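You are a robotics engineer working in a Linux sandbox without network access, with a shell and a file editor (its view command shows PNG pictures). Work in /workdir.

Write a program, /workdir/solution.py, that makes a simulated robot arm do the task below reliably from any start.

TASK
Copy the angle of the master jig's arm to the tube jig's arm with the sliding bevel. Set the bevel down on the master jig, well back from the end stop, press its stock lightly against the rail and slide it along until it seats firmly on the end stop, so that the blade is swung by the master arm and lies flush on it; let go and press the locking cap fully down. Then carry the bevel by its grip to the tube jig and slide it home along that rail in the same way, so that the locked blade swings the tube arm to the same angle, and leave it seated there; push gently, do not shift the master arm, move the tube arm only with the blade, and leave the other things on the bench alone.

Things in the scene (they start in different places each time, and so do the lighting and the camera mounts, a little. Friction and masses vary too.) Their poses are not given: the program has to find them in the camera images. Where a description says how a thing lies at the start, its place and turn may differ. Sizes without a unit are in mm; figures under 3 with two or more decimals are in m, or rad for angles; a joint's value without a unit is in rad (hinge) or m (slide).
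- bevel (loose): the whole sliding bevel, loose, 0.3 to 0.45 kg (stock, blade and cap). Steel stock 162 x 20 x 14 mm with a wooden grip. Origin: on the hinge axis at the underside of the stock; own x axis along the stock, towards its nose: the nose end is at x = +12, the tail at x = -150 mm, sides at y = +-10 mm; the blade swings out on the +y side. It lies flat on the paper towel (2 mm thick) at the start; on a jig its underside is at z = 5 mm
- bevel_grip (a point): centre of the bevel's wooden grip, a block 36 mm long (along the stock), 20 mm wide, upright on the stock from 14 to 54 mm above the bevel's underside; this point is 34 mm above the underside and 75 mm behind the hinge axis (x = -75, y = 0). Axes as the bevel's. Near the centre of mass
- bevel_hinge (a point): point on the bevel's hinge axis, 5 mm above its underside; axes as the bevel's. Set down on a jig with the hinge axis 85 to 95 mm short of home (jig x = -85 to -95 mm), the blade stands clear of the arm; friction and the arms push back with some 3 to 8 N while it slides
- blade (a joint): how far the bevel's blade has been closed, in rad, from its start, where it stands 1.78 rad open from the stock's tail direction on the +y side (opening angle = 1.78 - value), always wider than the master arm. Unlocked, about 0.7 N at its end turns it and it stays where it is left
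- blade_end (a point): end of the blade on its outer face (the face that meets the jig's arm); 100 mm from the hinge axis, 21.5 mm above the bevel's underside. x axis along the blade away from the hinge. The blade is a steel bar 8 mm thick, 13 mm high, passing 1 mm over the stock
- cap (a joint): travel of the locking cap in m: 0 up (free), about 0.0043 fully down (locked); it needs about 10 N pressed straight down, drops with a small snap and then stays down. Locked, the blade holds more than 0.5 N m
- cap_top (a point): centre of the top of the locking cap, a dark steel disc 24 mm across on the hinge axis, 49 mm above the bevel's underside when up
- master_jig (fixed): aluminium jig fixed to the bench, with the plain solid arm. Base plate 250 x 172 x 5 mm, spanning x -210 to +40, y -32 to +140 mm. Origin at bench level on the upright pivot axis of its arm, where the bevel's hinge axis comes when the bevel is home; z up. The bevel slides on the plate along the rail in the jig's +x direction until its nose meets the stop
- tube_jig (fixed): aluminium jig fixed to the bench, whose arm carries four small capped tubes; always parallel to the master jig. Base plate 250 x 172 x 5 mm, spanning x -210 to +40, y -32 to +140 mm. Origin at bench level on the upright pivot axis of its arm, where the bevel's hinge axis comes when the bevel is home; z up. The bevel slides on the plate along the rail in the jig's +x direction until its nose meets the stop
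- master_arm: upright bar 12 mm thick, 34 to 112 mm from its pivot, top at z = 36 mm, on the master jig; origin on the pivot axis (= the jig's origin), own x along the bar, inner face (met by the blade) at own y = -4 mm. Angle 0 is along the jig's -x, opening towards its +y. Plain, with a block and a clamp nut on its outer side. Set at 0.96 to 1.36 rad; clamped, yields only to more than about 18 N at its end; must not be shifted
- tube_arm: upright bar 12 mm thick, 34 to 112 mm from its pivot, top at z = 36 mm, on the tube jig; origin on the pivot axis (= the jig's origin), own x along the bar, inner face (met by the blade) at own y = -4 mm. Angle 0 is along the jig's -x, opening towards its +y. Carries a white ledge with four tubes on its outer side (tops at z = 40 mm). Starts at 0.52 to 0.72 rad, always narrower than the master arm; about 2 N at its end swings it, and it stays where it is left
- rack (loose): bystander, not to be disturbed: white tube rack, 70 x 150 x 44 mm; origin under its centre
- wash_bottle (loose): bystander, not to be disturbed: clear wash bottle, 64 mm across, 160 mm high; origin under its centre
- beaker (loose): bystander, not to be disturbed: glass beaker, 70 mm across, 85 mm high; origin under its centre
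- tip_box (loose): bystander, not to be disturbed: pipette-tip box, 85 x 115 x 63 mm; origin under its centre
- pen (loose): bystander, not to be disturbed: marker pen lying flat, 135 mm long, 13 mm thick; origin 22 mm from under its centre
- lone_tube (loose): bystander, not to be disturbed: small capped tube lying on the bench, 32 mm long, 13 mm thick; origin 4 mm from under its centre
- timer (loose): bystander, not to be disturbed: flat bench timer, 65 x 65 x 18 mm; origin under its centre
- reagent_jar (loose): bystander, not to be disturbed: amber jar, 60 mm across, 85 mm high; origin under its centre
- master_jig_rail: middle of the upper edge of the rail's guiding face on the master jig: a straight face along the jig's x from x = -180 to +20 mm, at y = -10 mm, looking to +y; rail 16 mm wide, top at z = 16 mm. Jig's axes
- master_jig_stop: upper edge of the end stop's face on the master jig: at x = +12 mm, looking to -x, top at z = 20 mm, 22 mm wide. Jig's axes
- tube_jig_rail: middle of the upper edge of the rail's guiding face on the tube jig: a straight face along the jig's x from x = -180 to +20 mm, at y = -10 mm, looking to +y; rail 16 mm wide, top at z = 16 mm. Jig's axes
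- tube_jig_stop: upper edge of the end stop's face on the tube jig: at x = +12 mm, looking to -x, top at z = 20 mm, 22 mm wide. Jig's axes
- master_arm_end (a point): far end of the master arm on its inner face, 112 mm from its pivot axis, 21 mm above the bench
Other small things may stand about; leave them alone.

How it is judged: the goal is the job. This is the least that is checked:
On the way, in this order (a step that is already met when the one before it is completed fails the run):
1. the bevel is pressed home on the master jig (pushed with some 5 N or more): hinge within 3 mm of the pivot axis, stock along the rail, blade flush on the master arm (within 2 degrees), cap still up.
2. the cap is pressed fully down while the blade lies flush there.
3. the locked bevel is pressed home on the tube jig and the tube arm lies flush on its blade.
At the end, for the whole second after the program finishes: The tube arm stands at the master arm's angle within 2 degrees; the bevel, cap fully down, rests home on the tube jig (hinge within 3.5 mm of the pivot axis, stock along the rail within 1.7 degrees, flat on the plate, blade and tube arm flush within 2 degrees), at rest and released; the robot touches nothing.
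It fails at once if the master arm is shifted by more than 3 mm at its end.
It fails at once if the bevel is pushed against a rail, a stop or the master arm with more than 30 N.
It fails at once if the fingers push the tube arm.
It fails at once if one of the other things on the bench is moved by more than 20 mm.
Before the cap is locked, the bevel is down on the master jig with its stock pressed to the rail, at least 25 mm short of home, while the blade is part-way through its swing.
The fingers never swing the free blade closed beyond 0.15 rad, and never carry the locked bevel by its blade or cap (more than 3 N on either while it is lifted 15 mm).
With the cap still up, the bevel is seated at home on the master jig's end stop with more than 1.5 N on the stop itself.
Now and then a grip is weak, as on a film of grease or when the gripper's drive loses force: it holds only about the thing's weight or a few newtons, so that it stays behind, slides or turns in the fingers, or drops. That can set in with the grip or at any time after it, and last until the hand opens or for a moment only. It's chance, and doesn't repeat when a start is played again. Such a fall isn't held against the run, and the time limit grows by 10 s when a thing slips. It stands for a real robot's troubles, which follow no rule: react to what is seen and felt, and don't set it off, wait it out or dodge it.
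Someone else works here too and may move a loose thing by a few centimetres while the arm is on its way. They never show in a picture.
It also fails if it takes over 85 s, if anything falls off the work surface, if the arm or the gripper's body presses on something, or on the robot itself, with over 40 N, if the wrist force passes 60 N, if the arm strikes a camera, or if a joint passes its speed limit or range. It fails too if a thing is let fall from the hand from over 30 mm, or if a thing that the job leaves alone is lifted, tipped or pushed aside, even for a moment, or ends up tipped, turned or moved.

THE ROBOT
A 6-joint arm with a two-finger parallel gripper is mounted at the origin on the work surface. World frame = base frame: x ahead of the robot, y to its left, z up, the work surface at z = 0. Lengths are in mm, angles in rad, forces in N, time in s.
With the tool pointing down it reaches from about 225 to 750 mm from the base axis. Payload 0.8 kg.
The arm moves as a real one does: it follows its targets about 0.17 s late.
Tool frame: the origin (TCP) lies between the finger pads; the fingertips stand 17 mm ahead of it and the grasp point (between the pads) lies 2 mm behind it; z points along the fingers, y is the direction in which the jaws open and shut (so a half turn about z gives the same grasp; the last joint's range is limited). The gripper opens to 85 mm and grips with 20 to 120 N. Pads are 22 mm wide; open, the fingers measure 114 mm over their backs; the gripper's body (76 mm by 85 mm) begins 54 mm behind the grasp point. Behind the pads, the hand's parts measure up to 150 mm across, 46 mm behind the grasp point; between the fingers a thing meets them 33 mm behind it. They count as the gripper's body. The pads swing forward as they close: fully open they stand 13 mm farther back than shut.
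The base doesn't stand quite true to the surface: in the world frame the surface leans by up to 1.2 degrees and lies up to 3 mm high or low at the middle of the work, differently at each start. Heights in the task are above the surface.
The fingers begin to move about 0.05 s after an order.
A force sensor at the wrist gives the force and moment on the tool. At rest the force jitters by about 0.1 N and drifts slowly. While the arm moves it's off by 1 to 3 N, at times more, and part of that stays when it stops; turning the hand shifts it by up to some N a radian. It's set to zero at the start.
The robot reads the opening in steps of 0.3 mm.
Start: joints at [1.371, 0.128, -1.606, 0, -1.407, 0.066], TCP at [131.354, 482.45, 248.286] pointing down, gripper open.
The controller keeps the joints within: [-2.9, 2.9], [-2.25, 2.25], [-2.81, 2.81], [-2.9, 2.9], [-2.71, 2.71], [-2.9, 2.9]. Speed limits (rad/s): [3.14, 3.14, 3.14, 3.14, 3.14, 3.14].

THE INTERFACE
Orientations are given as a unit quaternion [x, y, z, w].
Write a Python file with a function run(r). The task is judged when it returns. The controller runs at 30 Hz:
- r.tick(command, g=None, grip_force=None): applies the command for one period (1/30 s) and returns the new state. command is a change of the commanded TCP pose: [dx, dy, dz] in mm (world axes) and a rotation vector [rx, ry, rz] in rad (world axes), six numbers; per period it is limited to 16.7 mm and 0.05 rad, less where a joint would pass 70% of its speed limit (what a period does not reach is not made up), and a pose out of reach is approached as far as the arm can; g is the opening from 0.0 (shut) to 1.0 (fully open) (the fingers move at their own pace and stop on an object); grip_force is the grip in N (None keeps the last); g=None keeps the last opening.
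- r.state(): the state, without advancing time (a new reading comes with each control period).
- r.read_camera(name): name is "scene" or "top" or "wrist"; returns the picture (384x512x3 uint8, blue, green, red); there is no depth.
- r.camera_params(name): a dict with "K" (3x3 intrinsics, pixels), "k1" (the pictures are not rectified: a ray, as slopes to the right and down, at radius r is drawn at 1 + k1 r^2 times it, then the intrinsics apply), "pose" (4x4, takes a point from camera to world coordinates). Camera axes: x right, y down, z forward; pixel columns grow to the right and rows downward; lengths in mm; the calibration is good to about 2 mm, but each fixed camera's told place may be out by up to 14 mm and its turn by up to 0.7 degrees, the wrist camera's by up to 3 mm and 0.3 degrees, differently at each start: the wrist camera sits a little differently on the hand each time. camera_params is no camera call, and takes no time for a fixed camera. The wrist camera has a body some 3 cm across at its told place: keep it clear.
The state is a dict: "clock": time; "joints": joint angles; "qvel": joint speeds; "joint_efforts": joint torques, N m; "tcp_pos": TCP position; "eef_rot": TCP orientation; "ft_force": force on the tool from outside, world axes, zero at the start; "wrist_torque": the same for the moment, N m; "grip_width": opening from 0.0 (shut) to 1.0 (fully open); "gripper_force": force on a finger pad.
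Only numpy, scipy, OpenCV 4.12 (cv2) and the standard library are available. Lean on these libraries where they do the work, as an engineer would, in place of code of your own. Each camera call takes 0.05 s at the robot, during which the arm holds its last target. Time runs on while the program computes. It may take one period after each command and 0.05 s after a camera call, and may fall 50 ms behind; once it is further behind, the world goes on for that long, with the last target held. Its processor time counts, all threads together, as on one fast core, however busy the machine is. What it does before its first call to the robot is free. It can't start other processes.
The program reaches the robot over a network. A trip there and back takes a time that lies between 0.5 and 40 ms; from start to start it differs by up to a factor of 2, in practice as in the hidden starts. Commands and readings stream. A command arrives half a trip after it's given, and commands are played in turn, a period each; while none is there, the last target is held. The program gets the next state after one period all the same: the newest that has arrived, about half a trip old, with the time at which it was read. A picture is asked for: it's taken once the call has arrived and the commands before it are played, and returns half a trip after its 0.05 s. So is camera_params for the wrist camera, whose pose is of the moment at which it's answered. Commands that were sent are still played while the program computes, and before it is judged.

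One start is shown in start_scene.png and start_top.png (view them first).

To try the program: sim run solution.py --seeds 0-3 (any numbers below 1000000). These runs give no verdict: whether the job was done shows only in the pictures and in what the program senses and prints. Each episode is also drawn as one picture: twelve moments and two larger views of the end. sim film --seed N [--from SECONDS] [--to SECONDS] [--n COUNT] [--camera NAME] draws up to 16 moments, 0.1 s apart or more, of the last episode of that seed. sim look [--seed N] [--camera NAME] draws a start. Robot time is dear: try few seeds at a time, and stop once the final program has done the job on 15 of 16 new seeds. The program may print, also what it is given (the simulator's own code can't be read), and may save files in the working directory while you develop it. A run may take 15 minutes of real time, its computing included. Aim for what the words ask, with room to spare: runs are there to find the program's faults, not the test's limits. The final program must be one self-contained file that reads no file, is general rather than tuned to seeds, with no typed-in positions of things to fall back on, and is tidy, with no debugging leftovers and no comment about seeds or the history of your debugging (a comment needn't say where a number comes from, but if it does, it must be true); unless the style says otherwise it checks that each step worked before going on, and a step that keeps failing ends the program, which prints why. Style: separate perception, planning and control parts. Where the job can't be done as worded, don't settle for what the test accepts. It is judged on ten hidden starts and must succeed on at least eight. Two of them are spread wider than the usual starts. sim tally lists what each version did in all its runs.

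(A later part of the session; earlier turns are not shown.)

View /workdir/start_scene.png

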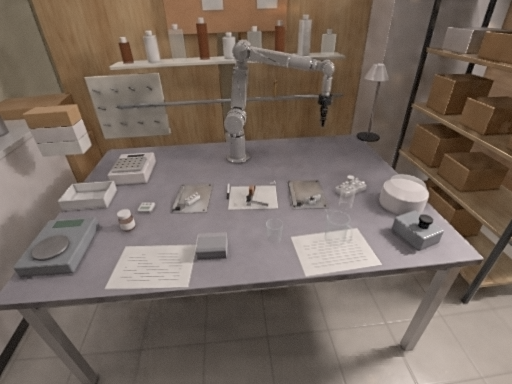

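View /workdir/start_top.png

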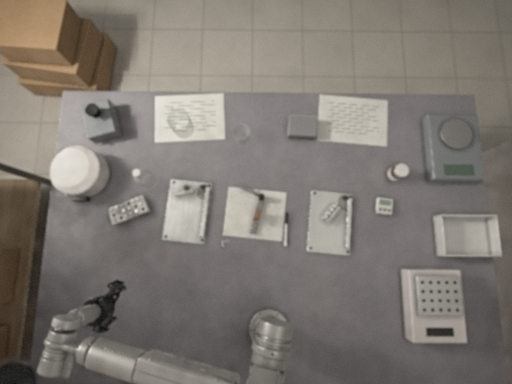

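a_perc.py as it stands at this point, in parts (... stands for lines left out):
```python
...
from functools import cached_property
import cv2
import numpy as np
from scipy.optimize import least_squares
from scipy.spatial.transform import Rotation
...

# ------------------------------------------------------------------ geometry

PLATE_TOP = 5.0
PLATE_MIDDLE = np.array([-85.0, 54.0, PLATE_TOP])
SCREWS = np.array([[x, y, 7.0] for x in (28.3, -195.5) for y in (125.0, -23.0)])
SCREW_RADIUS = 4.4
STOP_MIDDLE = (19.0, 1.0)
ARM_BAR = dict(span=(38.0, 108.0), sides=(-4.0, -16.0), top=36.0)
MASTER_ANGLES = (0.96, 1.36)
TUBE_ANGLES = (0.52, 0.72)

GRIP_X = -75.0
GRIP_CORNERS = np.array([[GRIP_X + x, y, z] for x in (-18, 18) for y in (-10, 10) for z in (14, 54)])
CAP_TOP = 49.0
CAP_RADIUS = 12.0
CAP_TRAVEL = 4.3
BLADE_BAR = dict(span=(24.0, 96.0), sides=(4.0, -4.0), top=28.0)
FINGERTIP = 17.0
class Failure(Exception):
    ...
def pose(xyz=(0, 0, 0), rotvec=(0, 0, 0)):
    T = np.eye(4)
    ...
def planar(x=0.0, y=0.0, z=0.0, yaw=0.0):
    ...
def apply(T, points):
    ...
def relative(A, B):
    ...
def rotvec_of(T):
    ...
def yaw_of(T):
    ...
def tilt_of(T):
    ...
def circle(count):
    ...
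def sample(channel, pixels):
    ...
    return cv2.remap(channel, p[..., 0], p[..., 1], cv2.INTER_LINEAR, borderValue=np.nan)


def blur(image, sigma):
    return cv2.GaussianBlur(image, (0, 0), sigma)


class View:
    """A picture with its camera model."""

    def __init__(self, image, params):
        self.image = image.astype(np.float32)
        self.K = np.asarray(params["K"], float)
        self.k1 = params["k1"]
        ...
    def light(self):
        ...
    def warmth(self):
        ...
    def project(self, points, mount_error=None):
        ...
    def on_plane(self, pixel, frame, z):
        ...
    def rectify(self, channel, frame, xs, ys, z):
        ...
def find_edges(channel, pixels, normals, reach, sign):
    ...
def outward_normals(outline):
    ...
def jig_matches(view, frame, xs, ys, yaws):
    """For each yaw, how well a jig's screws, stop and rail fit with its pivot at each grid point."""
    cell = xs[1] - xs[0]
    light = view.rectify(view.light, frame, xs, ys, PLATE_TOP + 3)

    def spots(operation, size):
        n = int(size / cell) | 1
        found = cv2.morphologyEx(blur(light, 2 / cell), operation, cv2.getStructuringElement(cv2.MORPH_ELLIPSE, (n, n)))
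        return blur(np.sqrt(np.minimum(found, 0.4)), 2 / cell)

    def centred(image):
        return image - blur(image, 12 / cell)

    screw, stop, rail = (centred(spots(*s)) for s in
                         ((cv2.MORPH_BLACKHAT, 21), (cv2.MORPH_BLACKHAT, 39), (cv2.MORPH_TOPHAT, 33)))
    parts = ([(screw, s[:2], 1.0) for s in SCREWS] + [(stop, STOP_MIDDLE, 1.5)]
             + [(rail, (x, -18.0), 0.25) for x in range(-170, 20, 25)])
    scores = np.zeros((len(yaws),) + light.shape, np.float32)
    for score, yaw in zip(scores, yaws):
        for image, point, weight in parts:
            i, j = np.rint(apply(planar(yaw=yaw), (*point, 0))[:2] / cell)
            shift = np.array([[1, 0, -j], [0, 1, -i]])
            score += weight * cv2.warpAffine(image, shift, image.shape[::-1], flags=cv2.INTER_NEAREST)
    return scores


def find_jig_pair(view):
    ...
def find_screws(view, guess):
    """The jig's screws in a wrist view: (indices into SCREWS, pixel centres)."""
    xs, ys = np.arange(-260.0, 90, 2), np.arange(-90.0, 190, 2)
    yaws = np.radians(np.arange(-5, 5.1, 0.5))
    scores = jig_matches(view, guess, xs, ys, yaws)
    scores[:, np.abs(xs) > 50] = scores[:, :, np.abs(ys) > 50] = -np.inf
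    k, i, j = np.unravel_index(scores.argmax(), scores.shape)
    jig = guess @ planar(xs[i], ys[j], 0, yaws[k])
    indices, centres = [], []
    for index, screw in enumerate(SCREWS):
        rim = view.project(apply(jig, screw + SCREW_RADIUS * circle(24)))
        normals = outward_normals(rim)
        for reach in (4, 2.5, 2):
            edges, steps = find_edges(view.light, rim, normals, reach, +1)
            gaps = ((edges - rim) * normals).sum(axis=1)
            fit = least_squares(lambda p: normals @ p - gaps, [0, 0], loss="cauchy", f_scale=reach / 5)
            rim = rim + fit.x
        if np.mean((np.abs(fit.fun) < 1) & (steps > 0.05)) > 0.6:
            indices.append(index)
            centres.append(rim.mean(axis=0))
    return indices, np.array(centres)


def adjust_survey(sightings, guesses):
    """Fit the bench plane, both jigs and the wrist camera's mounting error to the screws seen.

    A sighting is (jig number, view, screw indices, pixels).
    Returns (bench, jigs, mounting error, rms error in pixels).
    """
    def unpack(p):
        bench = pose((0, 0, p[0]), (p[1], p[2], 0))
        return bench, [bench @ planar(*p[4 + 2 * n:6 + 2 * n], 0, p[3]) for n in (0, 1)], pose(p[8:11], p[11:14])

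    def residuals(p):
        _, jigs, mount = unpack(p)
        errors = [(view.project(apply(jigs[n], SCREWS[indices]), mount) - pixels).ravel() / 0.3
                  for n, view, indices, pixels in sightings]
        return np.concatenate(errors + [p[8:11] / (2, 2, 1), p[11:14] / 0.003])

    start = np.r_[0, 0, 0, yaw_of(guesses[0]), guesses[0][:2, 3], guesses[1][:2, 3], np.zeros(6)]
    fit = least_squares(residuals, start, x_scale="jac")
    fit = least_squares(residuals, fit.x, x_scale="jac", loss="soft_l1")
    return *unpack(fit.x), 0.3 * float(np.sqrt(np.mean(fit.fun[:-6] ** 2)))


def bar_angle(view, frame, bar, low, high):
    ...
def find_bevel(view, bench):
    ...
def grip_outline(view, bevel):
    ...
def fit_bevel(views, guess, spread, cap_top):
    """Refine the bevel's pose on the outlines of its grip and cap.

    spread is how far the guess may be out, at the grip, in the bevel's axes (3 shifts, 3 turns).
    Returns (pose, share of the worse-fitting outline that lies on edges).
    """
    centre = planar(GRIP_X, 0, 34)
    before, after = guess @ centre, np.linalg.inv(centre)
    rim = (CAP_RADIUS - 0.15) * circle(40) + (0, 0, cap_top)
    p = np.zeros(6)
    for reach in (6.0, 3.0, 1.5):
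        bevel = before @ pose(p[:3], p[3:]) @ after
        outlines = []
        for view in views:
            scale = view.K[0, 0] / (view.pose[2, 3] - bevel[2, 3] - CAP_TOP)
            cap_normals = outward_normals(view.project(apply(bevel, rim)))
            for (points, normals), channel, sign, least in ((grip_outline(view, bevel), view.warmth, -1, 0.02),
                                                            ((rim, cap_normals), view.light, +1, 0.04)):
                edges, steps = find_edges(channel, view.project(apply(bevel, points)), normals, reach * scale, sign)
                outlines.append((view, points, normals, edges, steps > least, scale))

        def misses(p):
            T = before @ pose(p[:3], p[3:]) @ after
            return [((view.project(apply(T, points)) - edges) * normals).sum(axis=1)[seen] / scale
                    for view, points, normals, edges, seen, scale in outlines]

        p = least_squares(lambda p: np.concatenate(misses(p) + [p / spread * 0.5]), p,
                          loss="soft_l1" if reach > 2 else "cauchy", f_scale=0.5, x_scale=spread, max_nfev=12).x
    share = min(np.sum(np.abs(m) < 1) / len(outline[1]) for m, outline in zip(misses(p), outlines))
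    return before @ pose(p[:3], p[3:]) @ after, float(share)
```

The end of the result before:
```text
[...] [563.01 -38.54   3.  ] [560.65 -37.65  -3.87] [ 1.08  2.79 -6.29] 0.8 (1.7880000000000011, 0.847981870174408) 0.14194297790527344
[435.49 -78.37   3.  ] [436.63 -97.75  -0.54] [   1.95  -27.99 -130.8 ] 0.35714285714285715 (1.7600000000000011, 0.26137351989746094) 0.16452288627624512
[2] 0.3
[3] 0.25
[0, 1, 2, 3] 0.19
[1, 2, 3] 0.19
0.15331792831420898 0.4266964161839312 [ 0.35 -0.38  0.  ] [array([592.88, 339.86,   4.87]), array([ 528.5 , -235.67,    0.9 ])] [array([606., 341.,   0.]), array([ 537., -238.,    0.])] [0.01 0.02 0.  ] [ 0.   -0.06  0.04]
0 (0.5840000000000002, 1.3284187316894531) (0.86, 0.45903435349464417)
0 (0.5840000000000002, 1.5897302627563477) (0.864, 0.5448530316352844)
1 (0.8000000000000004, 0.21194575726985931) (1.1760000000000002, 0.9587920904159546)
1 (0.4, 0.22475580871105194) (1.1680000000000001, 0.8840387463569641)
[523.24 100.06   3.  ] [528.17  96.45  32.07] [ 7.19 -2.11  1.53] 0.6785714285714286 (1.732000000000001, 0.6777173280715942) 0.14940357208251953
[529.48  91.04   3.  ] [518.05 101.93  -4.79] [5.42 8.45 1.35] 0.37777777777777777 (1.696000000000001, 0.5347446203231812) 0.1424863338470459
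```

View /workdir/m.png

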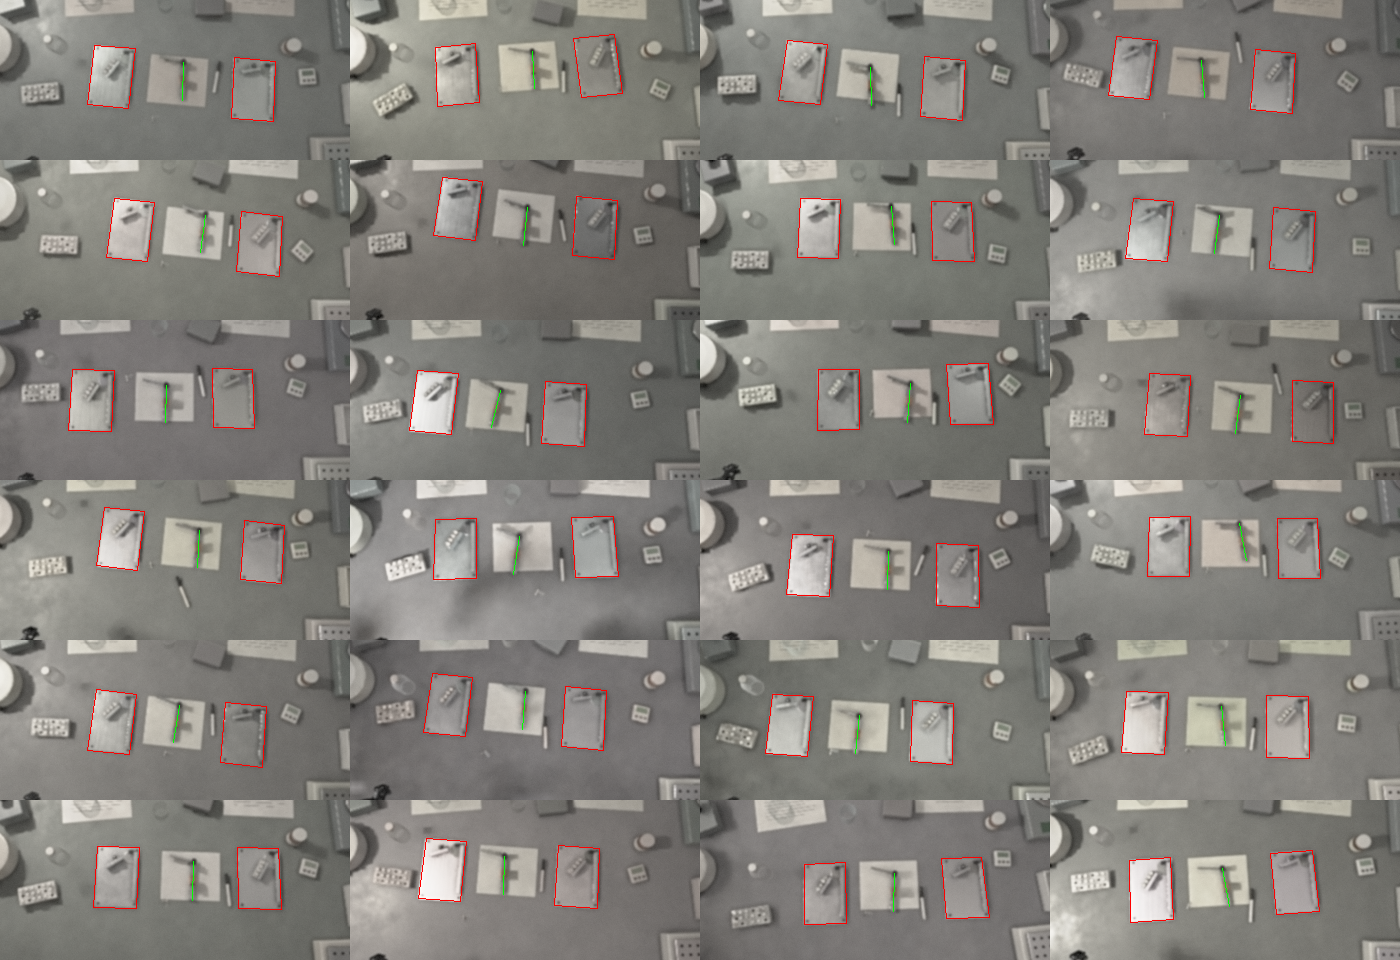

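```bash
cd /workdir; python3 - <<'E'
s=open('a_perc.py').read()
def rep(a,b):
    global s
    assert a in s,a
    s=s.replace(a,b)
rep('''    scores = np.zeros((len(yaws),) + light.shape, np.float32)
    for score, yaw in zip(scores, yaws):
        for image, point, weight in parts:
            i, j = np.rint(apply(planar(yaw=yaw), (*point, 0))[:2] / cell)
            shift = np.array([[1, 0, -j], [0, 1, -i]])
            score += weight * cv2.warpAffine(image, shift, image.shape[::-1], flags=cv2.INTER_NEAREST)
    return scores
''','''    scores = np.zeros((len(yaws), len(xs), len(ys)), np.float32)
    for score, yaw in zip(scores, yaws):
        for image, points in parts:
            for i, j in np.rint(apply(planar(yaw=yaw), points)[:, :2] / cell).astype(int) + margin:
                score += image[i:i + len(xs), j:j + len(ys)]
    return scores
''')
rep('''    screw, stop, rail = (centred(spots(*s)) for s in
                         ((cv2.MORPH_BLACKHAT, 21), (cv2.MORPH_BLACKHAT, 39), (cv2.MORPH_TOPHAT, 33)))
    parts = ([(screw, s[:2], 1.0) for s in SCREWS] + [(stop, STOP_MIDDLE, 1.5)]
             + [(rail, (x, -18.0), 0.25) for x in range(-170, 20, 25)])
''','''    margin = int(240 / cell)
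    parts = ((spots(cv2.MORPH_BLACKHAT, 21), SCREWS),
             (1.5 * spots(cv2.MORPH_BLACKHAT, 39), [STOP_MIDDLE]),
             (0.25 * spots(cv2.MORPH_TOPHAT, 33), [(x, -18, 0) for x in range(-170, 20, 25)]))
''')
rep('''        return blur(np.sqrt(np.minimum(found, 0.4)), 2 / cell)

    def centred(image):
        return image - blur(image, 12 / cell)

    margin = int(240 / cell)
''','''        found = np.sqrt(np.minimum(found, 0.4))
        return np.pad(blur(found, 2 / cell) - blur(found, 12 / cell), margin)

''')
rep('''    cell = xs[1] - xs[0]
''','''    cell = xs[1] - xs[0]
    margin = int(240 / cell)
''')
rep("STOP_MIDDLE = (19.0, 1.0)","STOP_MIDDLE = (19.0, 1.0, 20.0)")
rep('''        rim = view.project(apply(jig, screw + SCREW_RADIUS * circle(24)))
        normals = outward_normals(rim)
        for reach in (4, 2.5, 2):
''','''        rim = view.project(apply(jig, screw + SCREW_RADIUS * circle(24)))
        normals = outward_normals(rim)
        shifts = np.mgrid[-9:10, -9:10].reshape(2, -1).T[:, None]
        inner, outer = (sample(view.light, rim + shifts + d * normals) for d in (-1.5, 1.5))
        rim = rim + shifts[np.clip(np.nan_to_num(outer - inner), -0.3, 0.3).mean(axis=1).argmax()]
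        for reach in (2, 1.5):
''')
rep('''loss="cauchy", f_scale=reach / 5)''','''loss="cauchy", f_scale=0.4)''')
rep('''        errors = [(view.project(apply(jigs[n], SCREWS[indices]), mount) - pixels).ravel() / 0.3
''','''        errors = [robust((view.project(apply(jigs[n], SCREWS[indices]), mount) - pixels).ravel() / 0.3)
''')
rep('''    fit = least_squares(residuals, start, x_scale="jac")
    fit = least_squares(residuals, fit.x, x_scale="jac", loss="soft_l1")
''','''    fit = least_squares(residuals, start, x_scale="jac")
''')
rep('''        p = least_squares(lambda p: np.concatenate(misses(p) + [p / spread * 0.5]), p,
                          loss="soft_l1" if reach > 2 else "cauchy", f_scale=0.5, x_scale=spread, max_nfev=12).x
''','''        p = least_squares(lambda p: np.append(0.5 * robust(np.concatenate(misses(p)) / (reach / 5)), p / spread),
                          p, x_scale=spread, ftol=1e-3, max_nfev=12).x
''')
rep('''class View:''','''def robust(errors):
    """Residuals (in units of their noise) reshaped so that outliers weigh little."""
    return np.arcsinh(errors / 2) * 2


class View:''')
open('a_perc.py','w').write(s)
E
python3 t1.py | tail -45
cat > b_ctl.py <<'E'

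# ------------------------------------------------------------------ planning

POINT_DOWN = pose(rotvec=(np.pi, 0, 0))
GRASP = planar(GRIP_X, 0, 36) @ POINT_DOWN      # the hand in the bevel's frame
SET_DOWN_X = -94.0                              # hinge on the jig, clear of the arm
TRAVERSE_X = -120.0                             # hinge while crossing the bench, behind both arms
RAIL_GAP = 4.0
CARRY_HEIGHT = 48.0


def raised(T, height):
    return planar(z=height) @ T


def survey_poses(jig, turns):
    """Hand poses from which the wrist camera sees all four screws of a jig."""
    return [jig @ planar(*PLATE_MIDDLE[:2], 235, turn) @ planar(-5) @ POINT_DOWN for turn in turns]


def look_pose(bevel, height):
    """Hand pose above the grip from which the whole bevel is seen."""
    return raised(bevel @ planar(0.25 * height) @ GRASP, height)


# ------------------------------------------------------------------- control

PERIOD = 1 / 30
FULL_OPENING = 85.0


class Arm:
    """Motion, force sensing and pictures. Keeps track of the commanded hand pose."""

    def __init__(self, robot):
        self.robot = robot
        self.state = robot.state()
        self.target = self.hand
        self.mount_error = np.eye(4)
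        self.zero = np.zeros(6)
        self.opening, self.grip_force = 1.0, 40.0

    @property
    def hand(self):
        return pose(self.state["tcp_pos"], Rotation.from_quat(self.state["eef_rot"]).as_rotvec())

    @property
    def width(self):
        return self.state["grip_width"] * FULL_OPENING

    @property
    def wrench(self):
        return np.r_[self.state["ft_force"], self.state["wrist_torque"]] - self.zero

    def force(self, frame):
        return self.wrench[:3] @ frame[:3, :3]

    def step(self, T):
        command = np.r_[T[:3, 3] - self.target[:3, 3], rotvec_of(T @ np.linalg.inv(self.target))]
        self.state = self.robot.tick(command, self.opening, self.grip_force)
        self.target = T

    def nudge(self, frame, shift, turn=0.0):
        """One period: move the target along the frame's axes and turn it about the frame's z."""
        T = pose(rotvec=frame[:3, 2] * turn) @ self.target
        T[:3, 3] = self.target[:3, 3] + frame[:3, :3] @ shift
        self.step(T)

    def wait(self, seconds):
        for _ in range(round(seconds / PERIOD)):
            self.step(self.target)

    def move(self, goal, speed=450.0, watch=None):
        start = self.target
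        shift, turn = goal[:3, 3] - start[:3, 3], rotvec_of(goal @ np.linalg.inv(start))
        length = np.linalg.norm(shift)
        duration = max(1.57 * length / speed, 1.57 * np.linalg.norm(turn) / 1.3, np.sqrt(length / 300), 0.1)
        for u in 0.5 - 0.5 * np.cos(np.linspace(0, np.pi, int(duration / PERIOD) + 2)[1:]):
            T = pose(rotvec=u * turn) @ start
            T[:3, 3] = start[:3, 3] + u * shift
            self.step(T)
            if watch:
                watch()

    def settle(self, watch=None):
        self.wait(0.15)
        for _ in range(25):
            if np.abs(self.state["qvel"]).max() < 0.008:
                break
            self.step(self.target)
            if watch:
                watch()

    def arrive(self, goal, speed=450.0, watch=None):
        """Move, then take out the error that joint friction leaves."""
        self.move(goal, speed, watch)
        self.settle(watch)
        if np.linalg.norm(goal[:3, 3] - self.hand[:3, 3]) > 0.8:
            self.move(goal @ relative(self.hand, self.target), watch=watch)
            self.settle(watch)

    def tare(self, load=0.0):
        """Zero the force sensor at rest, as if the hand did not carry the given load."""
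        readings = []
        for _ in range(4):
            self.step(self.target)
            readings.append(self.wrench)
        self.zero = self.zero + np.mean(readings, axis=0) + (0, 0, load, 0, 0, 0)

    def fingers(self, width, force=None):
        self.opening = width / FULL_OPENING
        self.grip_force = force or self.grip_force

    def wait_for_fingers(self):
        self.wait(0.15)
        widths = []
        while len(widths) < 45 and (len(widths) < 4 or np.ptp(widths[-4:]) > 0.35):
            self.step(self.target)
            widths.append(self.width)

    def look(self, camera="wrist"):
        view = View(self.robot.read_camera(camera), self.robot.camera_params(camera))
        if camera == "wrist":
            view.pose = view.pose @ self.mount_error
        self.state = self.robot.state()
        return view

E
cat > c_exp.py <<'E'

def run(r):
    np.set_printoptions(precision=2,suppress=True,linewidth=150)
    arm=Arm(r); top=arm.look('top'); P=sorted(find_jig_pair(top),key=lambda T:-T[1,3]); b=find_bevel(top,np.eye(4)); S=[]
    for n,turns in enumerate(((0.9,0),(-0.6,0.1))):
        for T in survey_poses(P[n],turns):
            arm.move(T);arm.settle();v=arm.look();ix,px=find_screws(v,P[n]);S.append((n,v,ix,px));print(arm.state['clock'],ix)
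    be,J,m,e=adjust_survey(S,P);arm.mount_error=m
    print(e,np.degrees(rotvec_of(be)),[j[:3,3] for j in J],m[:3,3],np.degrees(rotvec_of(m)))
    A=[]
    for n,v,_,_ in S:
        v.pose=v.pose@m;A.append(bar_angle(v,J[n],ARM_BAR,.86,1.46));print(n,bar_angle(v,J[n],ARM_BAR,.4,.82),A[-1])
    jig=J[0] if A[1][1]>A[3][1] else J[1]
    arm.fingers(55)
    def show(tag,guess=None,cap=49):
        v=arm.look();g=find_bevel(v,be) if guess is None else guess
        B,q=fit_bevel([v],g,np.array([10,10,1.5,.01,.01,.2]),cap);rr=relative(jig,B);print(tag,arm.state['clock'],rr[:3,3],np.degrees(rotvec_of(rr)),q,bar_angle(v,B,BLADE_BAR,.5,2.2),'inhand',relative(B,arm.hand)[:3,3]);return B
    arm.move(look_pose(b,150));arm.settle();b=show('hi')
    arm.move(look_pose(b,60));arm.settle();b=show('lo')
    arm.arrive(b@GRASP,150);b=show('at',b);arm.tare()
    arm.fingers(0,80);arm.wait_for_fingers();b=show('held',b);H=relative(b,arm.hand);print(arm.width,arm.wrench,arm.state['gripper_force'])
    arm.move(raised(arm.target,46));arm.settle();show('up',arm.hand@np.linalg.inv(H));print(arm.wrench)
    arm.move(jig@planar(TRAVERSE_X,RAIL_GAP,48)@H,300);arm.move(jig@planar(SET_DOWN_X,RAIL_GAP,48)@H)
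    arm.arrive(jig@planar(SET_DOWN_X,RAIL_GAP,10)@H);arm.tare(3.7);show('hover',arm.hand@np.linalg.inv(H))
    def pr(tag):
        rr=relative(jig,arm.hand@np.linalg.inv(H));tt=relative(jig,arm.target@np.linalg.inv(H))
        print(tag,round(arm.state['clock'],2),rr[:3,3],tt[:3,3],np.degrees(rotvec_of(rr)),arm.force(jig),arm.wrench[3:])
    def go(tag,d,stop,n,every=3):
        for i in range(n):
            arm.nudge(jig,np.array(d)/30)
            if i%every==0:pr(tag)
            if stop(arm.force(jig)):break
        for i in range(3): arm.wait(.13);pr(tag+'w')
    go('z',(0,0,-5),lambda f:f[2]>0,90)
    go('y',(0,-4,0),lambda f:f[1]>3,90)
    for k in range(3):
        go('x',(20,0,0),lambda f:f[0]<-14 or abs(f[1])>15,43,5);show('sl',arm.hand@np.linalg.inv(H))
    go('x',(4,0,0),lambda f:f[0]<-12,120)
    show('home',arm.hand@np.linalg.inv(H))
    arm.fingers(55);arm.wait_for_fingers();b=show('rel',arm.hand@np.linalg.inv(H));pr('rel')
    arm.move(look_pose(b,60));arm.settle();b=show('insp',b)
    arm.fingers(0,30);arm.move(b@planar(0,0,49+17+30)@POINT_DOWN);arm.wait_for_fingers();arm.arrive(b@planar(0,0,49+17+6)@POINT_DOWN);arm.tare()
    H=planar(0,0,49+17)@POINT_DOWN
    go('cap',(0,0,-6),lambda f:f[2]>16,150,2);go('capup',(0,0,6),lambda f:f[2]<1,150,2)
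    arm.move(raised(arm.target,30));arm.fingers(55);arm.move(look_pose(b,60));arm.settle();show('locked',b,44.7);show('asup',b,49)
E
cat > rec.py <<'E'

_run=run
def run(r):
    import pickle,time,traceback
    class P:
        def __init__(s): s.log=[];s.pics=[];s.c=np.zeros(3)
        def state(s): return r.state()
        def tick(s,c,g=None,f=None):
            st=r.tick(c,g,f);s.c=s.c+c[:3];s.log.append((st,s.c,g));return st
        def read_camera(s,n):
            im=r.read_camera(n);s.pics.append([n,im,None,r.state()]);return im
        def camera_params(s,n):
            c=r.camera_params(n)
            if s.pics and s.pics[-1][2] is None: s.pics[-1][2]=c
            return c
    p=P()
    try: _run(p)
    except Exception: print(traceback.format_exc())
    f='d/r%d.pkl'%(time.time()*100%1e9);pickle.dump((p.log,p.pics),open(f,'wb'));print('REC',f)
E
cat a_perc.py b_ctl.py c_exp.py rec.py > dev.py; sim run dev.py --seeds 1
```

```text
0.21 0.02 True
0.23 0.02 True
0.18 0.03 True
0.23 0.03 True
0.25 0.03 True
0.25 0.03 True
0.24 0.03 True
0.24 0.02 True
0.26 0.03 True
0.21 0.02 True
0.22 0.03 True
0.23 0.03 True
[0, 2] 0.12
[0, 2, 3] 0.13
[2, 3] 0.22
[3] 0.14
0.46422266960144043 1.2560233146645745 [ 0.08 13.89  0.  ] [array([574.39, 197.12, -33.23]), array([ 633.92, -353.7 ,  -48.78])] [array([561., 212.,   0.]), array([ 630., -337.,    0.])] [ 0.02  0.01 -0.  ] [ 0.1  -0.05  0.01]
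0 (0.8160000000000004, 0.3279653489589691) (1.2520000000000002, 0.6817458868026733)
0 (0.7160000000000003, 0.3598557114601135) (1.104, 0.5574842691421509)
1 (0.5280000000000001, 0.6199471950531006) (0.892, 0.2520509958267212)
1 (0.6440000000000002, 0.7648493051528931) (0.872, 0.37758490443229675)
[596.08 -33.34   3.  ] [597.31 -37.45  10.64] [-5.79 -1.9  14.46] 0.525 (1.8040000000000012, 0.4999005198478699) 0.11430883407592773
[603.66 -37.83   3.  ] [601.99 -37.3   10.42] [-1.32 -2.28 11.42] 0.4473684210526316 (1.7520000000000011, 0.5423030853271484) 0.11921238899230957
[0, 1, 2, 3] 0.11
[0, 1, 2, 3] 0.12
[0, 1, 2, 3] 0.13
[0, 1, 2, 3] 0.11
0.1938333511352539 0.7438991830322332 [ 0.83 -0.24  0.  ] [array([559.7 , 168.76,   0.66]), array([ 562.64, -368.94,   -7.13])] [array([576., 173.,   0.]), array([ 579., -367.,    0.])] [-0.05 -0.03  0.  ] [-0.12 -0.   -0.12]
0 (0.6000000000000002, 1.0646467208862305) (0.9720000000000001, 0.3715105652809143)
0 (0.6040000000000002, 1.1638424396514893) (0.864, 0.4366918206214905)
1 (0.8160000000000004, 0.2763831615447998) (1.2080000000000002, 1.1911036968231201)
1 (0.8160000000000004, 0.25830137729644775) (1.2120000000000002, 1.0942034721374512)
[563.55 -36.16   3.  ] [561.28 -37.85  -2.85] [ 0.87  2.45 -6.18] 0.875 (1.7840000000000011, 0.8696649074554443) 0.11428475379943848
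[433.57 -80.56   3.  ] [431.66 -81.94   3.66] [  -0.57   -2.39 -139.85] 0.17073170731707318 (1.8680000000000012, 0.43936818838119507) 0.12300825119018555
[2] 0.14
[1, 3] 0.16
[0, 1, 2, 3] 0.12
[0, 1, 3] 0.1
0.2190251350402832 0.3574119026985056 [0.51 0.49 0.  ] [array([588.76, 340.71,   1.34]), array([ 527.22, -236.04,   -3.25])] [array([606., 341.,   0.]), array([ 537., -238.,    0.])] [-0.03  0.    0.  ] [-0.18  0.05 -0.  ]
0 (0.6000000000000002, 1.2869634628295898) (0.86, 0.5174959301948547)
0 (0.6040000000000002, 1.5279204845428467) (0.884, 0.5567101836204529)
1 (0.8040000000000004, 0.21356818079948425) (1.1720000000000002, 0.9813544154167175)
1 (0.8120000000000004, 0.20689889788627625) (1.1680000000000001, 0.9583268165588379)
[520.77  94.92   3.  ] [520.7  100.47   4.71] [2.74 1.06 1.44] 0.4 (1.740000000000001, 0.8395037651062012) 0.1012260913848877
[523.7   92.08   3.  ] [519.82  96.8    2.05] [1.64 5.5  0.79] 0.391304347826087 (1.660000000000001, 0.5270552039146423) 0.13240385055541992
seed 1: ran (36.68 s, 0.42 s of it while the program computed)
  peaks (forces smoothed over 0.04 s; joint_speed as a share of its limit): {'wrist_N': 26.26, 'joint_speed': 0.39}
  printed:
    2.0583 [1, 2]
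    3.6667 [0, 2, 3]
    6.15 [0, 2]
    7.625 [2, 3]
    0.27632595122250364 [-0.15  1.82  0.  ] [array([569.64, 189.99,  -4.15]), array([ 639.86, -361.86,   -4.95])] [ 2.34 -1.31 -0.11] [0.03 0.13 0.02]
    0 (0.8160000000000004, 0.282761812210083) (1.2600000000000002, 1.209533929824829)
    0 (0.7000000000000003, 0.28719592094421387) (1.2560000000000002, 1.2582366466522217)
    1 (0.5920000000000002, 1.0812758207321167) (0.924, 0.4103533923625946)
    1 (0.5920000000000002, 1.1037414073944092) (0.928, 0.3658207654953003)
    hi 9.2167 [-133.38 -286.34    4.43] [  -0.65   -0.18 -144.79] 0.3125 (1.556000000000001, 0.3573163151741028) inhand [-103.55  -18.84  188.66]
    lo 12.925 [  -6.9  -275.94    6.84] [  0.11  -0.41 -29.93] 0.20754716981132076 (1.0520000000000005, 0.852043628692627) inhand [-80.12 -17.6   94.36]
    at 15.8083 [   2.21 -258.2     5.92] [  0.18   0.11 -15.03] 0.125 (0.5, 0.5984570980072021) inhand [-76.99   0.04  36.89]
    held 16.3583 [   1.63 -252.99    3.34] [  0.41   0.52 -10.73] 0.275 (1.4360000000000008, 0.588013231754303) inhand [-75.     1.25  39.56]
    34.003981264637 [-2.24  0.59  7.79  0.21  0.29  0.08] 78.6867892742157
    up 17.2083 [  -0.17 -252.93   47.98] [  0.73   1.38 -10.58] 0.25 (1.4280000000000008, 0.6529228687286377) inhand [-76.16   1.58  38.39]
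    [-0.03  0.29 -3.44 -0.06  0.07  0.02]
    hover 20.1833 [-95.02   8.68   8.25] [0.23 0.49 3.35] 0.45 (0.544, 0.4506707191467285) inhand [-74.52   1.3   40.27]
    z 20.22 [-94.14   4.28   9.59] [-94.42   4.08   8.59] [-0.03  0.    0.05] [ 0.18  0.19 -3.63] [0. 0. 0.]
    z 20.32 [-94.15   4.33   9.54] [-94.42   4.08   8.09] [-0.02  0.    0.05] [ 0.17  0.02 -3.71] [ 0.01  0.   -0.01]
    z 20.42 [-94.16   4.36   9.2 ] [-94.42   4.08   7.59] [-0.02  0.01  0.05] [ 0.45  0.21 -3.8 ] [ 0.   -0.    0.01]
    z 20.52 [-94.24   4.34   8.68] [-94.42   4.08   7.09] [-0.02  0.02  0.05] [ 0.27  0.05 -3.55] [ 0.   -0.02 -0.  ]
    z 20.62 [-94.26   4.34   8.16] [-94.42   4.08   6.59] [-0.02  0.02  0.05] [ 0.15 -0.29 -3.66] [ 0.  0. -0.]
    z 20.72 [-94.25   4.35   7.67] [-94.42   4.08   6.09] [-0.01  0.02  0.04] [ 0.3  -0.26 -3.39] [-0.   -0.02 -0.01]
    z 20.82 [-94.25   4.36   7.18] [-94.42   4.08   5.59] [-0.01  0.02  0.05] [ 0.19 -0.26 -3.53] [-0.01 -0.01  0.  ]
    z 20.92 [-94.25   4.36   6.68] [-94.42   4.08   5.09] [-0.01  0.02  0.05] [ 0.03 -0.23 -3.75] [ 0.  0. -0.]
    z 21.02 [-94.25   4.36   6.18] [-94.42   4.08   4.59] [-0.01  0.02  0.05] [ 0.34 -0.1  -3.48] [-0.   -0.01 -0.01]
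    z 21.12 [-94.19   4.37   5.79] [-94.42   4.08   4.09] [-0.01  0.01  0.05] [ 0.41 -0.47 -1.07] [-0.11  0.06  0.01]
    zw 21.28 [-93.94   4.46   5.72] [-94.42   4.08   3.93] [-0.   -0.02  0.05] [-1.14 -0.98  5.9 ] [-0.16  0.34  0.  ]
    zw 21.42 [-93.82   4.51   5.73] [-94.42   4.08   3.93] [ 0.01 -0.04  0.05] [-1.4  -0.95  7.01] [-0.18  0.38  0.01]
    zw 21.55 [-93.79   4.53   5.74] [-94.42   4.08   3.93] [ 0.01 -0.04  0.05] [-1.46 -0.84  7.06] [-0.19  0.37  0.01]
    y 21.58 [-93.79   4.53   5.74] [-94.42   3.95   3.93] [ 0.01 -0.04  0.05] [-1.41 -0.98  6.97] [-0.18  0.37  0.  ]
    y 21.68 [-93.79   4.53   5.74] [-94.42   3.55   3.93] [ 0.01 -0.04  0.05] [-1.44 -0.94  7.14] [-0.19  0.37  0.01]
    y 21.78 [-93.74   4.57   5.75] [-94.42   3.15   3.93] [ 0.01 -0.05  0.07] [-1.09 -1.    6.63] [-0.2   0.33  0.  ]
    y 21.88 [-93.66   4.65   5.77] [-94.42   2.75   3.93] [ 0.02 -0.07  0.11] [-1.01 -0.7   6.43] [-0.14  0.31  0.  ]
    y 21.98 [-93.58   4.64   5.78] [-94.42   2.35   3.93] [ 0.03 -0.07  0.14] [-1.58  0.39  6.04] [0.1  0.41 0.  ]
    y 22.08 [-93.46   4.57   5.79] [-94.42   1.95   3.93] [ 0.04 -0.09  0.16] [-1.21  0.98  5.79] [0.19 0.38 0.03]
    y 22.18 [-93.27   4.4    5.81] [-94.42   1.55   3.93] [ 0.05 -0.11  0.17] [-0.87  1.46  6.55] [0.24 0.34 0.02]
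    y 22.28 [-93.09   4.11   5.83] [-94.42   1.15   3.93] [ 0.06 -0.12  0.17] [-0.38  1.28  6.8 ] [0.21 0.29 0.02]
    y 22.38 [-92.96   3.75   5.86] [-94.42   0.75   3.93] [ 0.07 -0.14  0.17] [-0.17  1.27  6.42] [ 0.22  0.21 -0.  ]
    y 22.48 [-92.91   3.36   5.87] [-94.42   0.35   3.93] [ 0.07 -0.14  0.17] [0.17 1.34 6.23] [ 0.22  0.2  -0.01]
    y 22.58 [-92.88   2.96   5.87] [-94.42  -0.05   3.93] [ 0.07 -0.15  0.16] [0.32 1.57 6.35] [ 0.22  0.19 -0.02]
    y 22.68 [-92.87   2.57   5.88] [-94.42  -0.45   3.93] [ 0.07 -0.15  0.16] [0.24 1.4  6.3 ] [ 0.23  0.18 -0.01]
    y 22.78 [-92.86   2.21   5.88] [-94.42  -0.85   3.93] [ 0.08 -0.15  0.16] [0.01 2.5  6.09] [ 0.42  0.24 -0.01]
    yw 22.98 [-92.83   2.09   5.92] [-94.42  -1.12   3.93] [ 0.14 -0.17  0.15] [0.18 4.1  5.6 ] [ 0.68  0.27 -0.05]
    yw 23.12 [-92.82   2.08   5.92] [-94.42  -1.12   3.93] [ 0.15 -0.17  0.16] [0.23 4.37 5.46] [ 0.72  0.26 -0.07]
    yw 23.25 [-92.82   2.08   5.92] [-94.42  -1.12   3.93] [ 0.15 -0.17  0.16] [0.13 4.31 5.51] [ 0.72  0.23 -0.06]
    x 23.28 [-92.82   2.08   5.92] [-93.76  -1.12   3.93] [ 0.15 -0.17  0.16] [0.05 4.53 5.48] [ 0.72  0.25 -0.06]
    x 23.45 [-92.76   2.03   5.85] [-90.42  -1.12   3.93] [ 0.17 -0.14  0.16] [-3.7   4.84  9.13] [ 0.73  0.88 -0.06]
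    x 23.62 [-90.88   2.42   5.73] [-87.09  -1.12   3.93] [ 0.21 -0.03  0.11] [-6.02  5.93 10.64] [ 1.08  1.26 -0.16]
    x 23.78 [-87.8    3.18   5.77] [-83.76  -1.12   3.93] [ 0.29 -0.01  0.08] [-7.16  7.84 11.44] [ 1.47  1.45 -0.25]
    x 23.95 [-84.67   3.94   5.83] [-80.42  -1.12   3.93] [0.37 0.   0.04] [-8.28 10.4  11.89] [ 1.87  1.63 -0.32]
    x 24.12 [-81.53   4.68   5.88] [-77.09  -1.12   3.93] [0.44 0.01 0.01] [-9.49 11.68 12.54] [ 2.25  1.81 -0.44]
    x 24.28 [-78.38   5.39   5.95] [-73.76  -1.12   3.93] [ 0.51  0.02 -0.03] [-10.17  13.19  13.3 ] [ 2.62  1.96 -0.55]
    x 24.45 [-75.2    6.09   6.02] [-70.42  -1.12   3.93] [ 0.58  0.03 -0.07] [-11.23  14.91  13.93] [ 2.98  2.1  -0.67]
    xw 24.62 [-72.15   6.72   6.09] [-69.76  -1.12   3.93] [ 0.65  0.03 -0.11] [-11.69  16.44  13.7 ] [ 3.26  2.18 -0.76]
    xw 24.75 [-71.28   6.9    6.11] [-69.76  -1.12   3.93] [ 0.66  0.03 -0.11] [-11.74  16.72  13.95] [ 3.3   2.19 -0.77]
    xw 24.88 [-71.22   6.93   6.1 ] [-69.76  -1.12   3.93] [ 0.66  0.04 -0.11] [-12.1   16.45  14.28] [ 3.29  2.22 -0.79]
    sl 24.9667 [-72.83  13.42   4.7 ] [1.05 0.44 4.17] 0.525 (0.532, 0.47882771492004395) inhand [-73.86   0.56  40.5 ]
    x 25.0 [-71.23   6.94   6.09] [-69.09  -1.12   3.93] [ 0.66  0.04 -0.1 ] [-12.11  16.43  14.29] [ 3.28  2.23 -0.78]
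    xw 25.13 [-70.95   7.     6.1 ] [-69.09  -1.12   3.93] [ 0.66  0.04 -0.11] [-11.86  16.97  14.11] [ 3.35  2.2  -0.8 ]
    xw 25.27 [-70.58   7.07   6.12] [-69.09  -1.12   3.93] [ 0.67  0.03 -0.11] [-12.02  16.8   14.42] [ 3.36  2.23 -0.82]
    xw 25.4 [-70.56   7.08   6.11] [-69.09  -1.12   3.93] [ 0.67  0.04 -0.11] [-12.17  16.92  14.44] [ 3.36  2.23 -0.8 ]
    sl 25.4833 [-72.23  13.64   4.79] [1.09 0.47 4.21] 0.575 (0.54, 0.44320493936538696) inhand [-73.82   0.54  40.39]
    x 25.52 [-70.56   7.08   6.11] [-68.42  -1.12   3.93] [ 0.67  0.04 -0.11] [-12.26  16.93  14.37] [ 3.36  2.23 -0.81]
    xw 25.65 [-70.3    7.12   6.12] [-68.42  -1.12   3.93] [ 0.67  0.04 -0.11] [-12.14  17.12  14.09] [ 3.42  2.21 -0.83]
    xw 25.78 [-69.95   7.19   6.13] [-68.42  -1.12   3.93] [ 0.68  0.04 -0.12] [-12.22  17.22  14.54] [ 3.43  2.25 -0.82]
    xw 25.92 [-69.94   7.19   6.12] [-68.42  -1.12   3.93] [ 0.68  0.04 -0.12] [-12.3   17.17  14.46] [ 3.43  2.26 -0.82]
    sl 26.0 [-71.53  13.84   5.02] [1.08 0.36 4.27] 0.525 (1.548000000000001, 0.42703601717948914) inhand [-73.84   0.54  40.32]
    x 26.03 [-69.95   7.2    6.12] [-68.29  -1.12   3.93] [ 0.68  0.04 -0.12] [-12.44  17.19  14.63] [ 3.42  2.27 -0.84]
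    xw 26.17 [-69.95   7.2    6.11] [-68.29  -1.12   3.93] [ 0.68  0.05 -0.12] [-12.71  17.25  14.77] [ 3.41  2.3  -0.83]
    xw 26.3 [-69.96   7.21   6.08] [-68.29  -1.12   3.93] [ 0.68  0.06 -0.12] [-12.78  17.05  14.91] [ 3.4   2.33 -0.84]
    xw 26.43 [-69.96   7.21   6.09] [-68.29  -1.12   3.93] [ 0.68  0.06 -0.11] [-12.79  16.95  14.83] [ 3.39  2.34 -0.83]
    home 26.5083 [-71.48  13.69   4.69] [1.1  0.75 4.18] 0.575 (0.536, 0.44977009296417236) inhand [-74.14   0.62  40.14]
    rel 26.925 [-74.25  -3.05   7.14] [ 0.52  0.31 -5.62] 0.375 (0.512, 0.7441871166229248) inhand [-68.67  -3.04  36.77]
    rel 26.93 [-67.67  -0.87   4.78] [-68.29  -1.12   3.93] [-0.01 -0.04  0.06] [0.26 0.13 0.17] [ 0.05 -0.07  0.01]
    insp 27.9083 [-75.39   2.03   7.51] [ 0.96  0.9  -2.88] 0.35 (1.680000000000001, 0.5111713409423828) inhand [-62.02  -0.9   94.98]
    cap 29.74 [-75.43   2.2   13.27] [-75.67   1.91  12.36] [ 0.96  0.9  -2.85] [-0.19  0.05  0.01] [0.01 0.01 0.01]
    cap 29.81 [-75.42   2.21  13.24] [-75.67   1.91  11.96] [ 0.96  0.9  -2.85] [-0.27  0.    0.02] [ 0.01  0.01 -0.01]
    cap 29.88 [-75.37   2.23  13.14] [-75.67   1.91  11.56] [ 0.96  0.89 -2.85] [-0.16  0.02  0.05] [-0.   -0.01 -0.01]
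    cap 29.94 [-75.39   2.23  12.83] [-75.67   1.91  11.16] [ 0.96  0.89 -2.85] [-0.09  0.1   0.08] [-0.   -0.   -0.02]
    cap 30.01 [-75.44   2.21  12.42] [-75.67   1.91  10.76] [ 0.96  0.9  -2.85] [0.02 0.15 0.16] [0.01 0.01 0.01]
    cap 30.07 [-75.47   2.2   12.01] [-75.67   1.91  10.36] [ 0.96  0.91 -2.85] [-0.09 -0.08  0.26] [ 0.    0.   -0.01]
    cap 30.14 [-75.48   2.2   11.6 ] [-75.67   1.91   9.96] [ 0.96  0.91 -2.85] [-0.31  0.05  0.06] [0.   0.01 0.01]
    cap 30.21 [-75.47   2.2   11.21] [-75.67   1.91   9.56] [ 0.96  0.91 -2.85] [-0.2   0.23 -0.22] [0.01 0.01 0.  ]
    cap 30.27 [-75.47   2.2   10.81] [-75.67   1.91   9.16] [ 0.96  0.91 -2.85] [-0.11  0.13 -0.01] [0.01 0.   0.01]
    cap 30.34 [-75.47   2.2   10.42] [-75.67   1.91   8.76] [ 0.96  0.91 -2.85] [-0.1   0.16 -0.12] [0.   0.01 0.01]
    cap 30.41 [-75.46   2.2   10.02] [-75.67   1.91   8.36] [ 0.96  0.91 -2.85] [ 0.09  0.35 -0.04] [ 0.01  0.   -0.01]
    cap 30.48 [-75.46   2.2    9.62] [-75.67   1.91   7.96] [ 0.96  0.91 -2.85] [0.22 0.28 0.14] [0.01 0.   0.  ]
    cap 30.54 [-75.46   2.2    9.23] [-75.67   1.91   7.56] [ 0.96  0.91 -2.85] [-0.03  0.14 -0.07] [-0.02  0.    0.  ]
    cap 30.61 [-75.46   2.2    8.83] [-75.67   1.91   7.16] [ 0.96  0.91 -2.85] [-0.03  0.31  0.24] [ 0.02 -0.02  0.01]
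    cap 30.68 [-75.45   2.2    8.43] [-75.67   1.91   6.76] [ 0.96  0.91 -2.85] [-0.05  0.23  0.01] [0.01 0.02 0.  ]
    cap 30.74 [-75.46   2.2    8.03] [-75.67   1.91   6.36] [ 0.96  0.91 -2.85] [-0.32  0.23 -0.1 ] [-0.    0.01  0.01]
    cap 30.81 [-75.46   2.2    7.63] [-75.67   1.91   5.96] [ 0.96  0.91 -2.85] [-0.27 -0.13  0.24] [-0.    0.02 -0.  ]
    cap 30.88 [-75.41   2.21   7.33] [-75.67   1.91   5.56] [ 0.96  0.9  -2.85] [-0.62 -0.02  2.56] [-0.02  0.11 -0.01]
    cap 30.94 [-75.36   2.22   7.27] [-75.67   1.91   5.16] [ 0.96  0.9  -2.85] [-1.18 -0.27  4.04] [-0.05  0.22  0.02]
    cap 31.01 [-75.21   2.26   7.21] [-75.67   1.91   4.76] [ 0.96  0.88 -2.85] [-1.87 -0.38  6.52] [-0.05  0.36 -0.  ]
    cap 31.07 [-75.02   2.32   7.16] [-75.67   1.91   4.36] [ 0.97  0.85 -2.84] [-2.15 -0.36  8.62] [-0.03  0.45  0.03]
    cap 31.14 [-74.88   2.35   7.1 ] [-75.67   1.91   3.96] [ 0.98  0.83 -2.84] [-2.67 -0.43  9.54] [-0.06  0.5   0.02]
    cap 31.21 [-74.69   2.41   6.94] [-75.67   1.91   3.56] [ 0.99  0.8  -2.84] [-2.64 -0.14  9.68] [-0.06  0.52  0.03]
    cap 31.27 [-74.51   2.46   6.69] [-75.67   1.91   3.16] [ 0.99  0.79 -2.84] [-2.57 -0.57 10.01] [-0.03  0.52  0.01]
    cap 31.34 [-74.41   2.48   6.36] [-75.67   1.91   2.76] [ 1.    0.78 -2.84] [-2.89 -0.41  9.9 ] [-0.04  0.52  0.02]
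    cap 31.41 [-74.41   2.5    5.96] [-75.67   1.91   2.36] [ 0.99  0.77 -2.83] [-2.62 -0.63 10.05] [-0.06  0.49  0.02]
    cap 31.48 [-74.41   2.52   5.56] [-75.67   1.91   1.96] [ 0.99  0.77 -2.83] [-2.53 -0.45  9.91] [-0.08  0.51  0.02]
    cap 31.54 [-74.4    2.51   5.16] [-75.67   1.91   1.56] [ 0.99  0.77 -2.83] [-2.51 -0.5   9.76] [-0.06  0.49  0.03]
    cap 31.61 [-74.39   2.52   4.76] [-75.67   1.91   1.16] [ 0.99  0.77 -2.83] [-2.76 -0.59  9.84] [-0.06  0.51  0.03]
    cap 31.68 [-74.39   2.51   4.37] [-75.67   1.91   0.76] [ 0.99  0.77 -2.83] [-2.65 -0.4   9.62] [-0.07  0.49  0.02]
    cap 31.74 [-74.38   2.51   3.97] [-75.67   1.91   0.36] [ 0.99  0.77 -2.83] [-2.83 -0.59 10.  ] [-0.06  0.48  0.03]
    cap 31.81 [-74.38   2.51   3.56] [-75.67   1.91  -0.04] [ 0.99  0.77 -2.83] [-2.89 -0.39  9.72] [-0.07  0.5   0.03]
    cap 31.88 [-74.37   2.51   3.17] [-75.67   1.91  -0.44] [ 0.99  0.77 -2.83] [-2.83 -0.28  9.99] [-0.06  0.47  0.03]
    cap 31.94 [-74.36   2.51   2.79] [-75.67   1.91  -0.84] [ 0.99  0.77 -2.83] [-2.83 -0.26 10.38] [-0.07  0.49  0.01]
    cap 32.01 [-74.32   2.51   2.61] [-75.67   1.91  -1.24] [ 0.99  0.77 -2.83] [-3.43 -0.73 12.69] [-0.13  0.62  0.06]
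    cap 32.08 [-74.24   2.52   2.52] [-75.67   1.91  -1.64] [ 0.99  0.76 -2.82] [-3.65 -0.72 13.86] [-0.13  0.68  0.04]
    cap 32.14 [-73.99   2.6    2.43] [-75.67   1.91  -2.04] [ 1.    0.72 -2.82] [-3.69 -0.8  15.37] [-0.13  0.73  0.02]
    capw 32.31 [-73.62   2.69   2.24] [-75.67   1.91  -2.24] [ 1.02  0.67 -2.82] [-4.53 -1.06 19.19] [-0.17  0.88  0.05]
    capw 32.44 [-73.45   2.74   2.22] [-75.67   1.91  -2.24] [ 1.02  0.65 -2.82] [-4.6  -0.99 19.45] [-0.14  0.9   0.07]
    capw 32.58 [-73.42   2.76   2.22] [-75.67   1.91  -2.24] [ 1.03  0.64 -2.82] [-4.47 -0.96 19.63] [-0.15  0.89  0.05]
    capup 32.61 [-73.42   2.76   2.21] [-75.67   1.91  -2.04] [ 1.03  0.64 -2.81] [-4.62 -0.93 19.65] [-0.14  0.9   0.05]
    capup 32.67 [-73.42   2.76   2.22] [-75.67   1.91  -1.64] [ 1.03  0.64 -2.82] [-4.7  -0.94 19.53] [-0.15  0.91  0.05]
    capup 32.74 [-73.42   2.76   2.21] [-75.67   1.91  -1.24] [ 1.03  0.64 -2.82] [-4.56 -1.06 19.59] [-0.13  0.89  0.05]
    capup 32.81 [-73.42   2.76   2.22] [-75.67   1.91  -0.84] [ 1.03  0.64 -2.82] [-4.54 -0.93 19.64] [-0.14  0.91  0.07]
    capup 32.88 [-73.42   2.76   2.21] [-75.67   1.91  -0.44] [ 1.03  0.64 -2.82] [-4.69 -0.91 19.72] [-0.16  0.87  0.06]
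    capup 32.94 [-73.48   2.74   2.23] [-75.67   1.91  -0.04] [ 1.02  0.65 -2.82] [-3.68 -0.57 19.25] [-0.07  0.72  0.03]
    capup 33.01 [-73.54   2.74   2.28] [-75.67   1.91   0.36] [ 1.02  0.66 -2.82] [-3.3  -0.27 16.8 ] [-0.03  0.61  0.02]
    capup 33.08 [-73.6    2.72   2.31] [-75.67   1.91   0.76] [ 1.02  0.66 -2.82] [-2.57 -0.08 14.7 ] [0.05 0.47 0.02]
    capup 33.14 [-73.65   2.71   2.35] [-75.67   1.91   1.16] [ 1.02  0.67 -2.82] [-1.94  0.21 12.61] [0.1  0.34 0.02]
    capup 33.21 [-73.69   2.71   2.4 ] [-75.67   1.91   1.56] [ 1.02  0.67 -2.82] [-1.06  0.54 10.67] [0.17 0.19 0.02]
    capup 33.27 [-73.76   2.73   2.44] [-75.67   1.91   1.96] [ 1.02  0.68 -2.81] [-0.32  0.7   8.63] [ 0.2   0.03 -0.01]
    capup 33.34 [-73.81   2.76   2.49] [-75.67   1.91   2.36] [ 1.02  0.68 -2.81] [0.38 0.94 6.73] [ 0.23 -0.13 -0.02]
    capup 33.41 [-73.94   2.75   2.54] [-75.67   1.91   2.76] [ 1.02  0.7  -2.81] [0.83 0.51 4.93] [ 0.17 -0.2  -0.  ]
    capup 33.48 [-74.27   2.64   2.59] [-75.67   1.91   3.16] [ 1.    0.75 -2.81] [0.83 0.12 3.02] [ 0.06 -0.2  -0.01]
    capup 33.54 [-74.89   2.47   2.67] [-75.67   1.91   3.56] [ 0.97  0.84 -2.81] [0.16 0.54 1.28] [ 0.05 -0.14 -0.01]
    capupw 33.71 [-76.01   2.21   3.16] [-75.67   1.91   3.76] [ 0.93  0.99 -2.83] [-0.03  0.37 -0.07] [-0.01  0.01 -0.  ]
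    capupw 33.84 [-76.     2.22   3.68] [-75.67   1.91   3.76] [ 0.94  0.97 -2.83] [-0.2   0.23 -0.03] [ 0.01  0.   -0.  ]
    capupw 33.98 [-75.98   2.24   3.89] [-75.67   1.91   3.76] [ 0.95  0.96 -2.84] [-0.14 -0.14 -0.22] [-0.    0.   -0.01]
    locked 35.2917 [-75.26   3.25   7.35] [ 1.44  1.39 -1.72] 0.35 (1.688000000000001, 0.5266775488853455) inhand [-63.4    1.87  95.99]
    asup 35.3667 [-75.14   3.42   7.55] [ 1.55  1.46 -1.71] 0.375 (1.688000000000001, 0.5062216520309448) inhand [-63.71   1.92  95.76]
    REC d/r921672489.pkl
seed 1 drawn, picture: /workdir/pics/film_29_1.png
1 run
```

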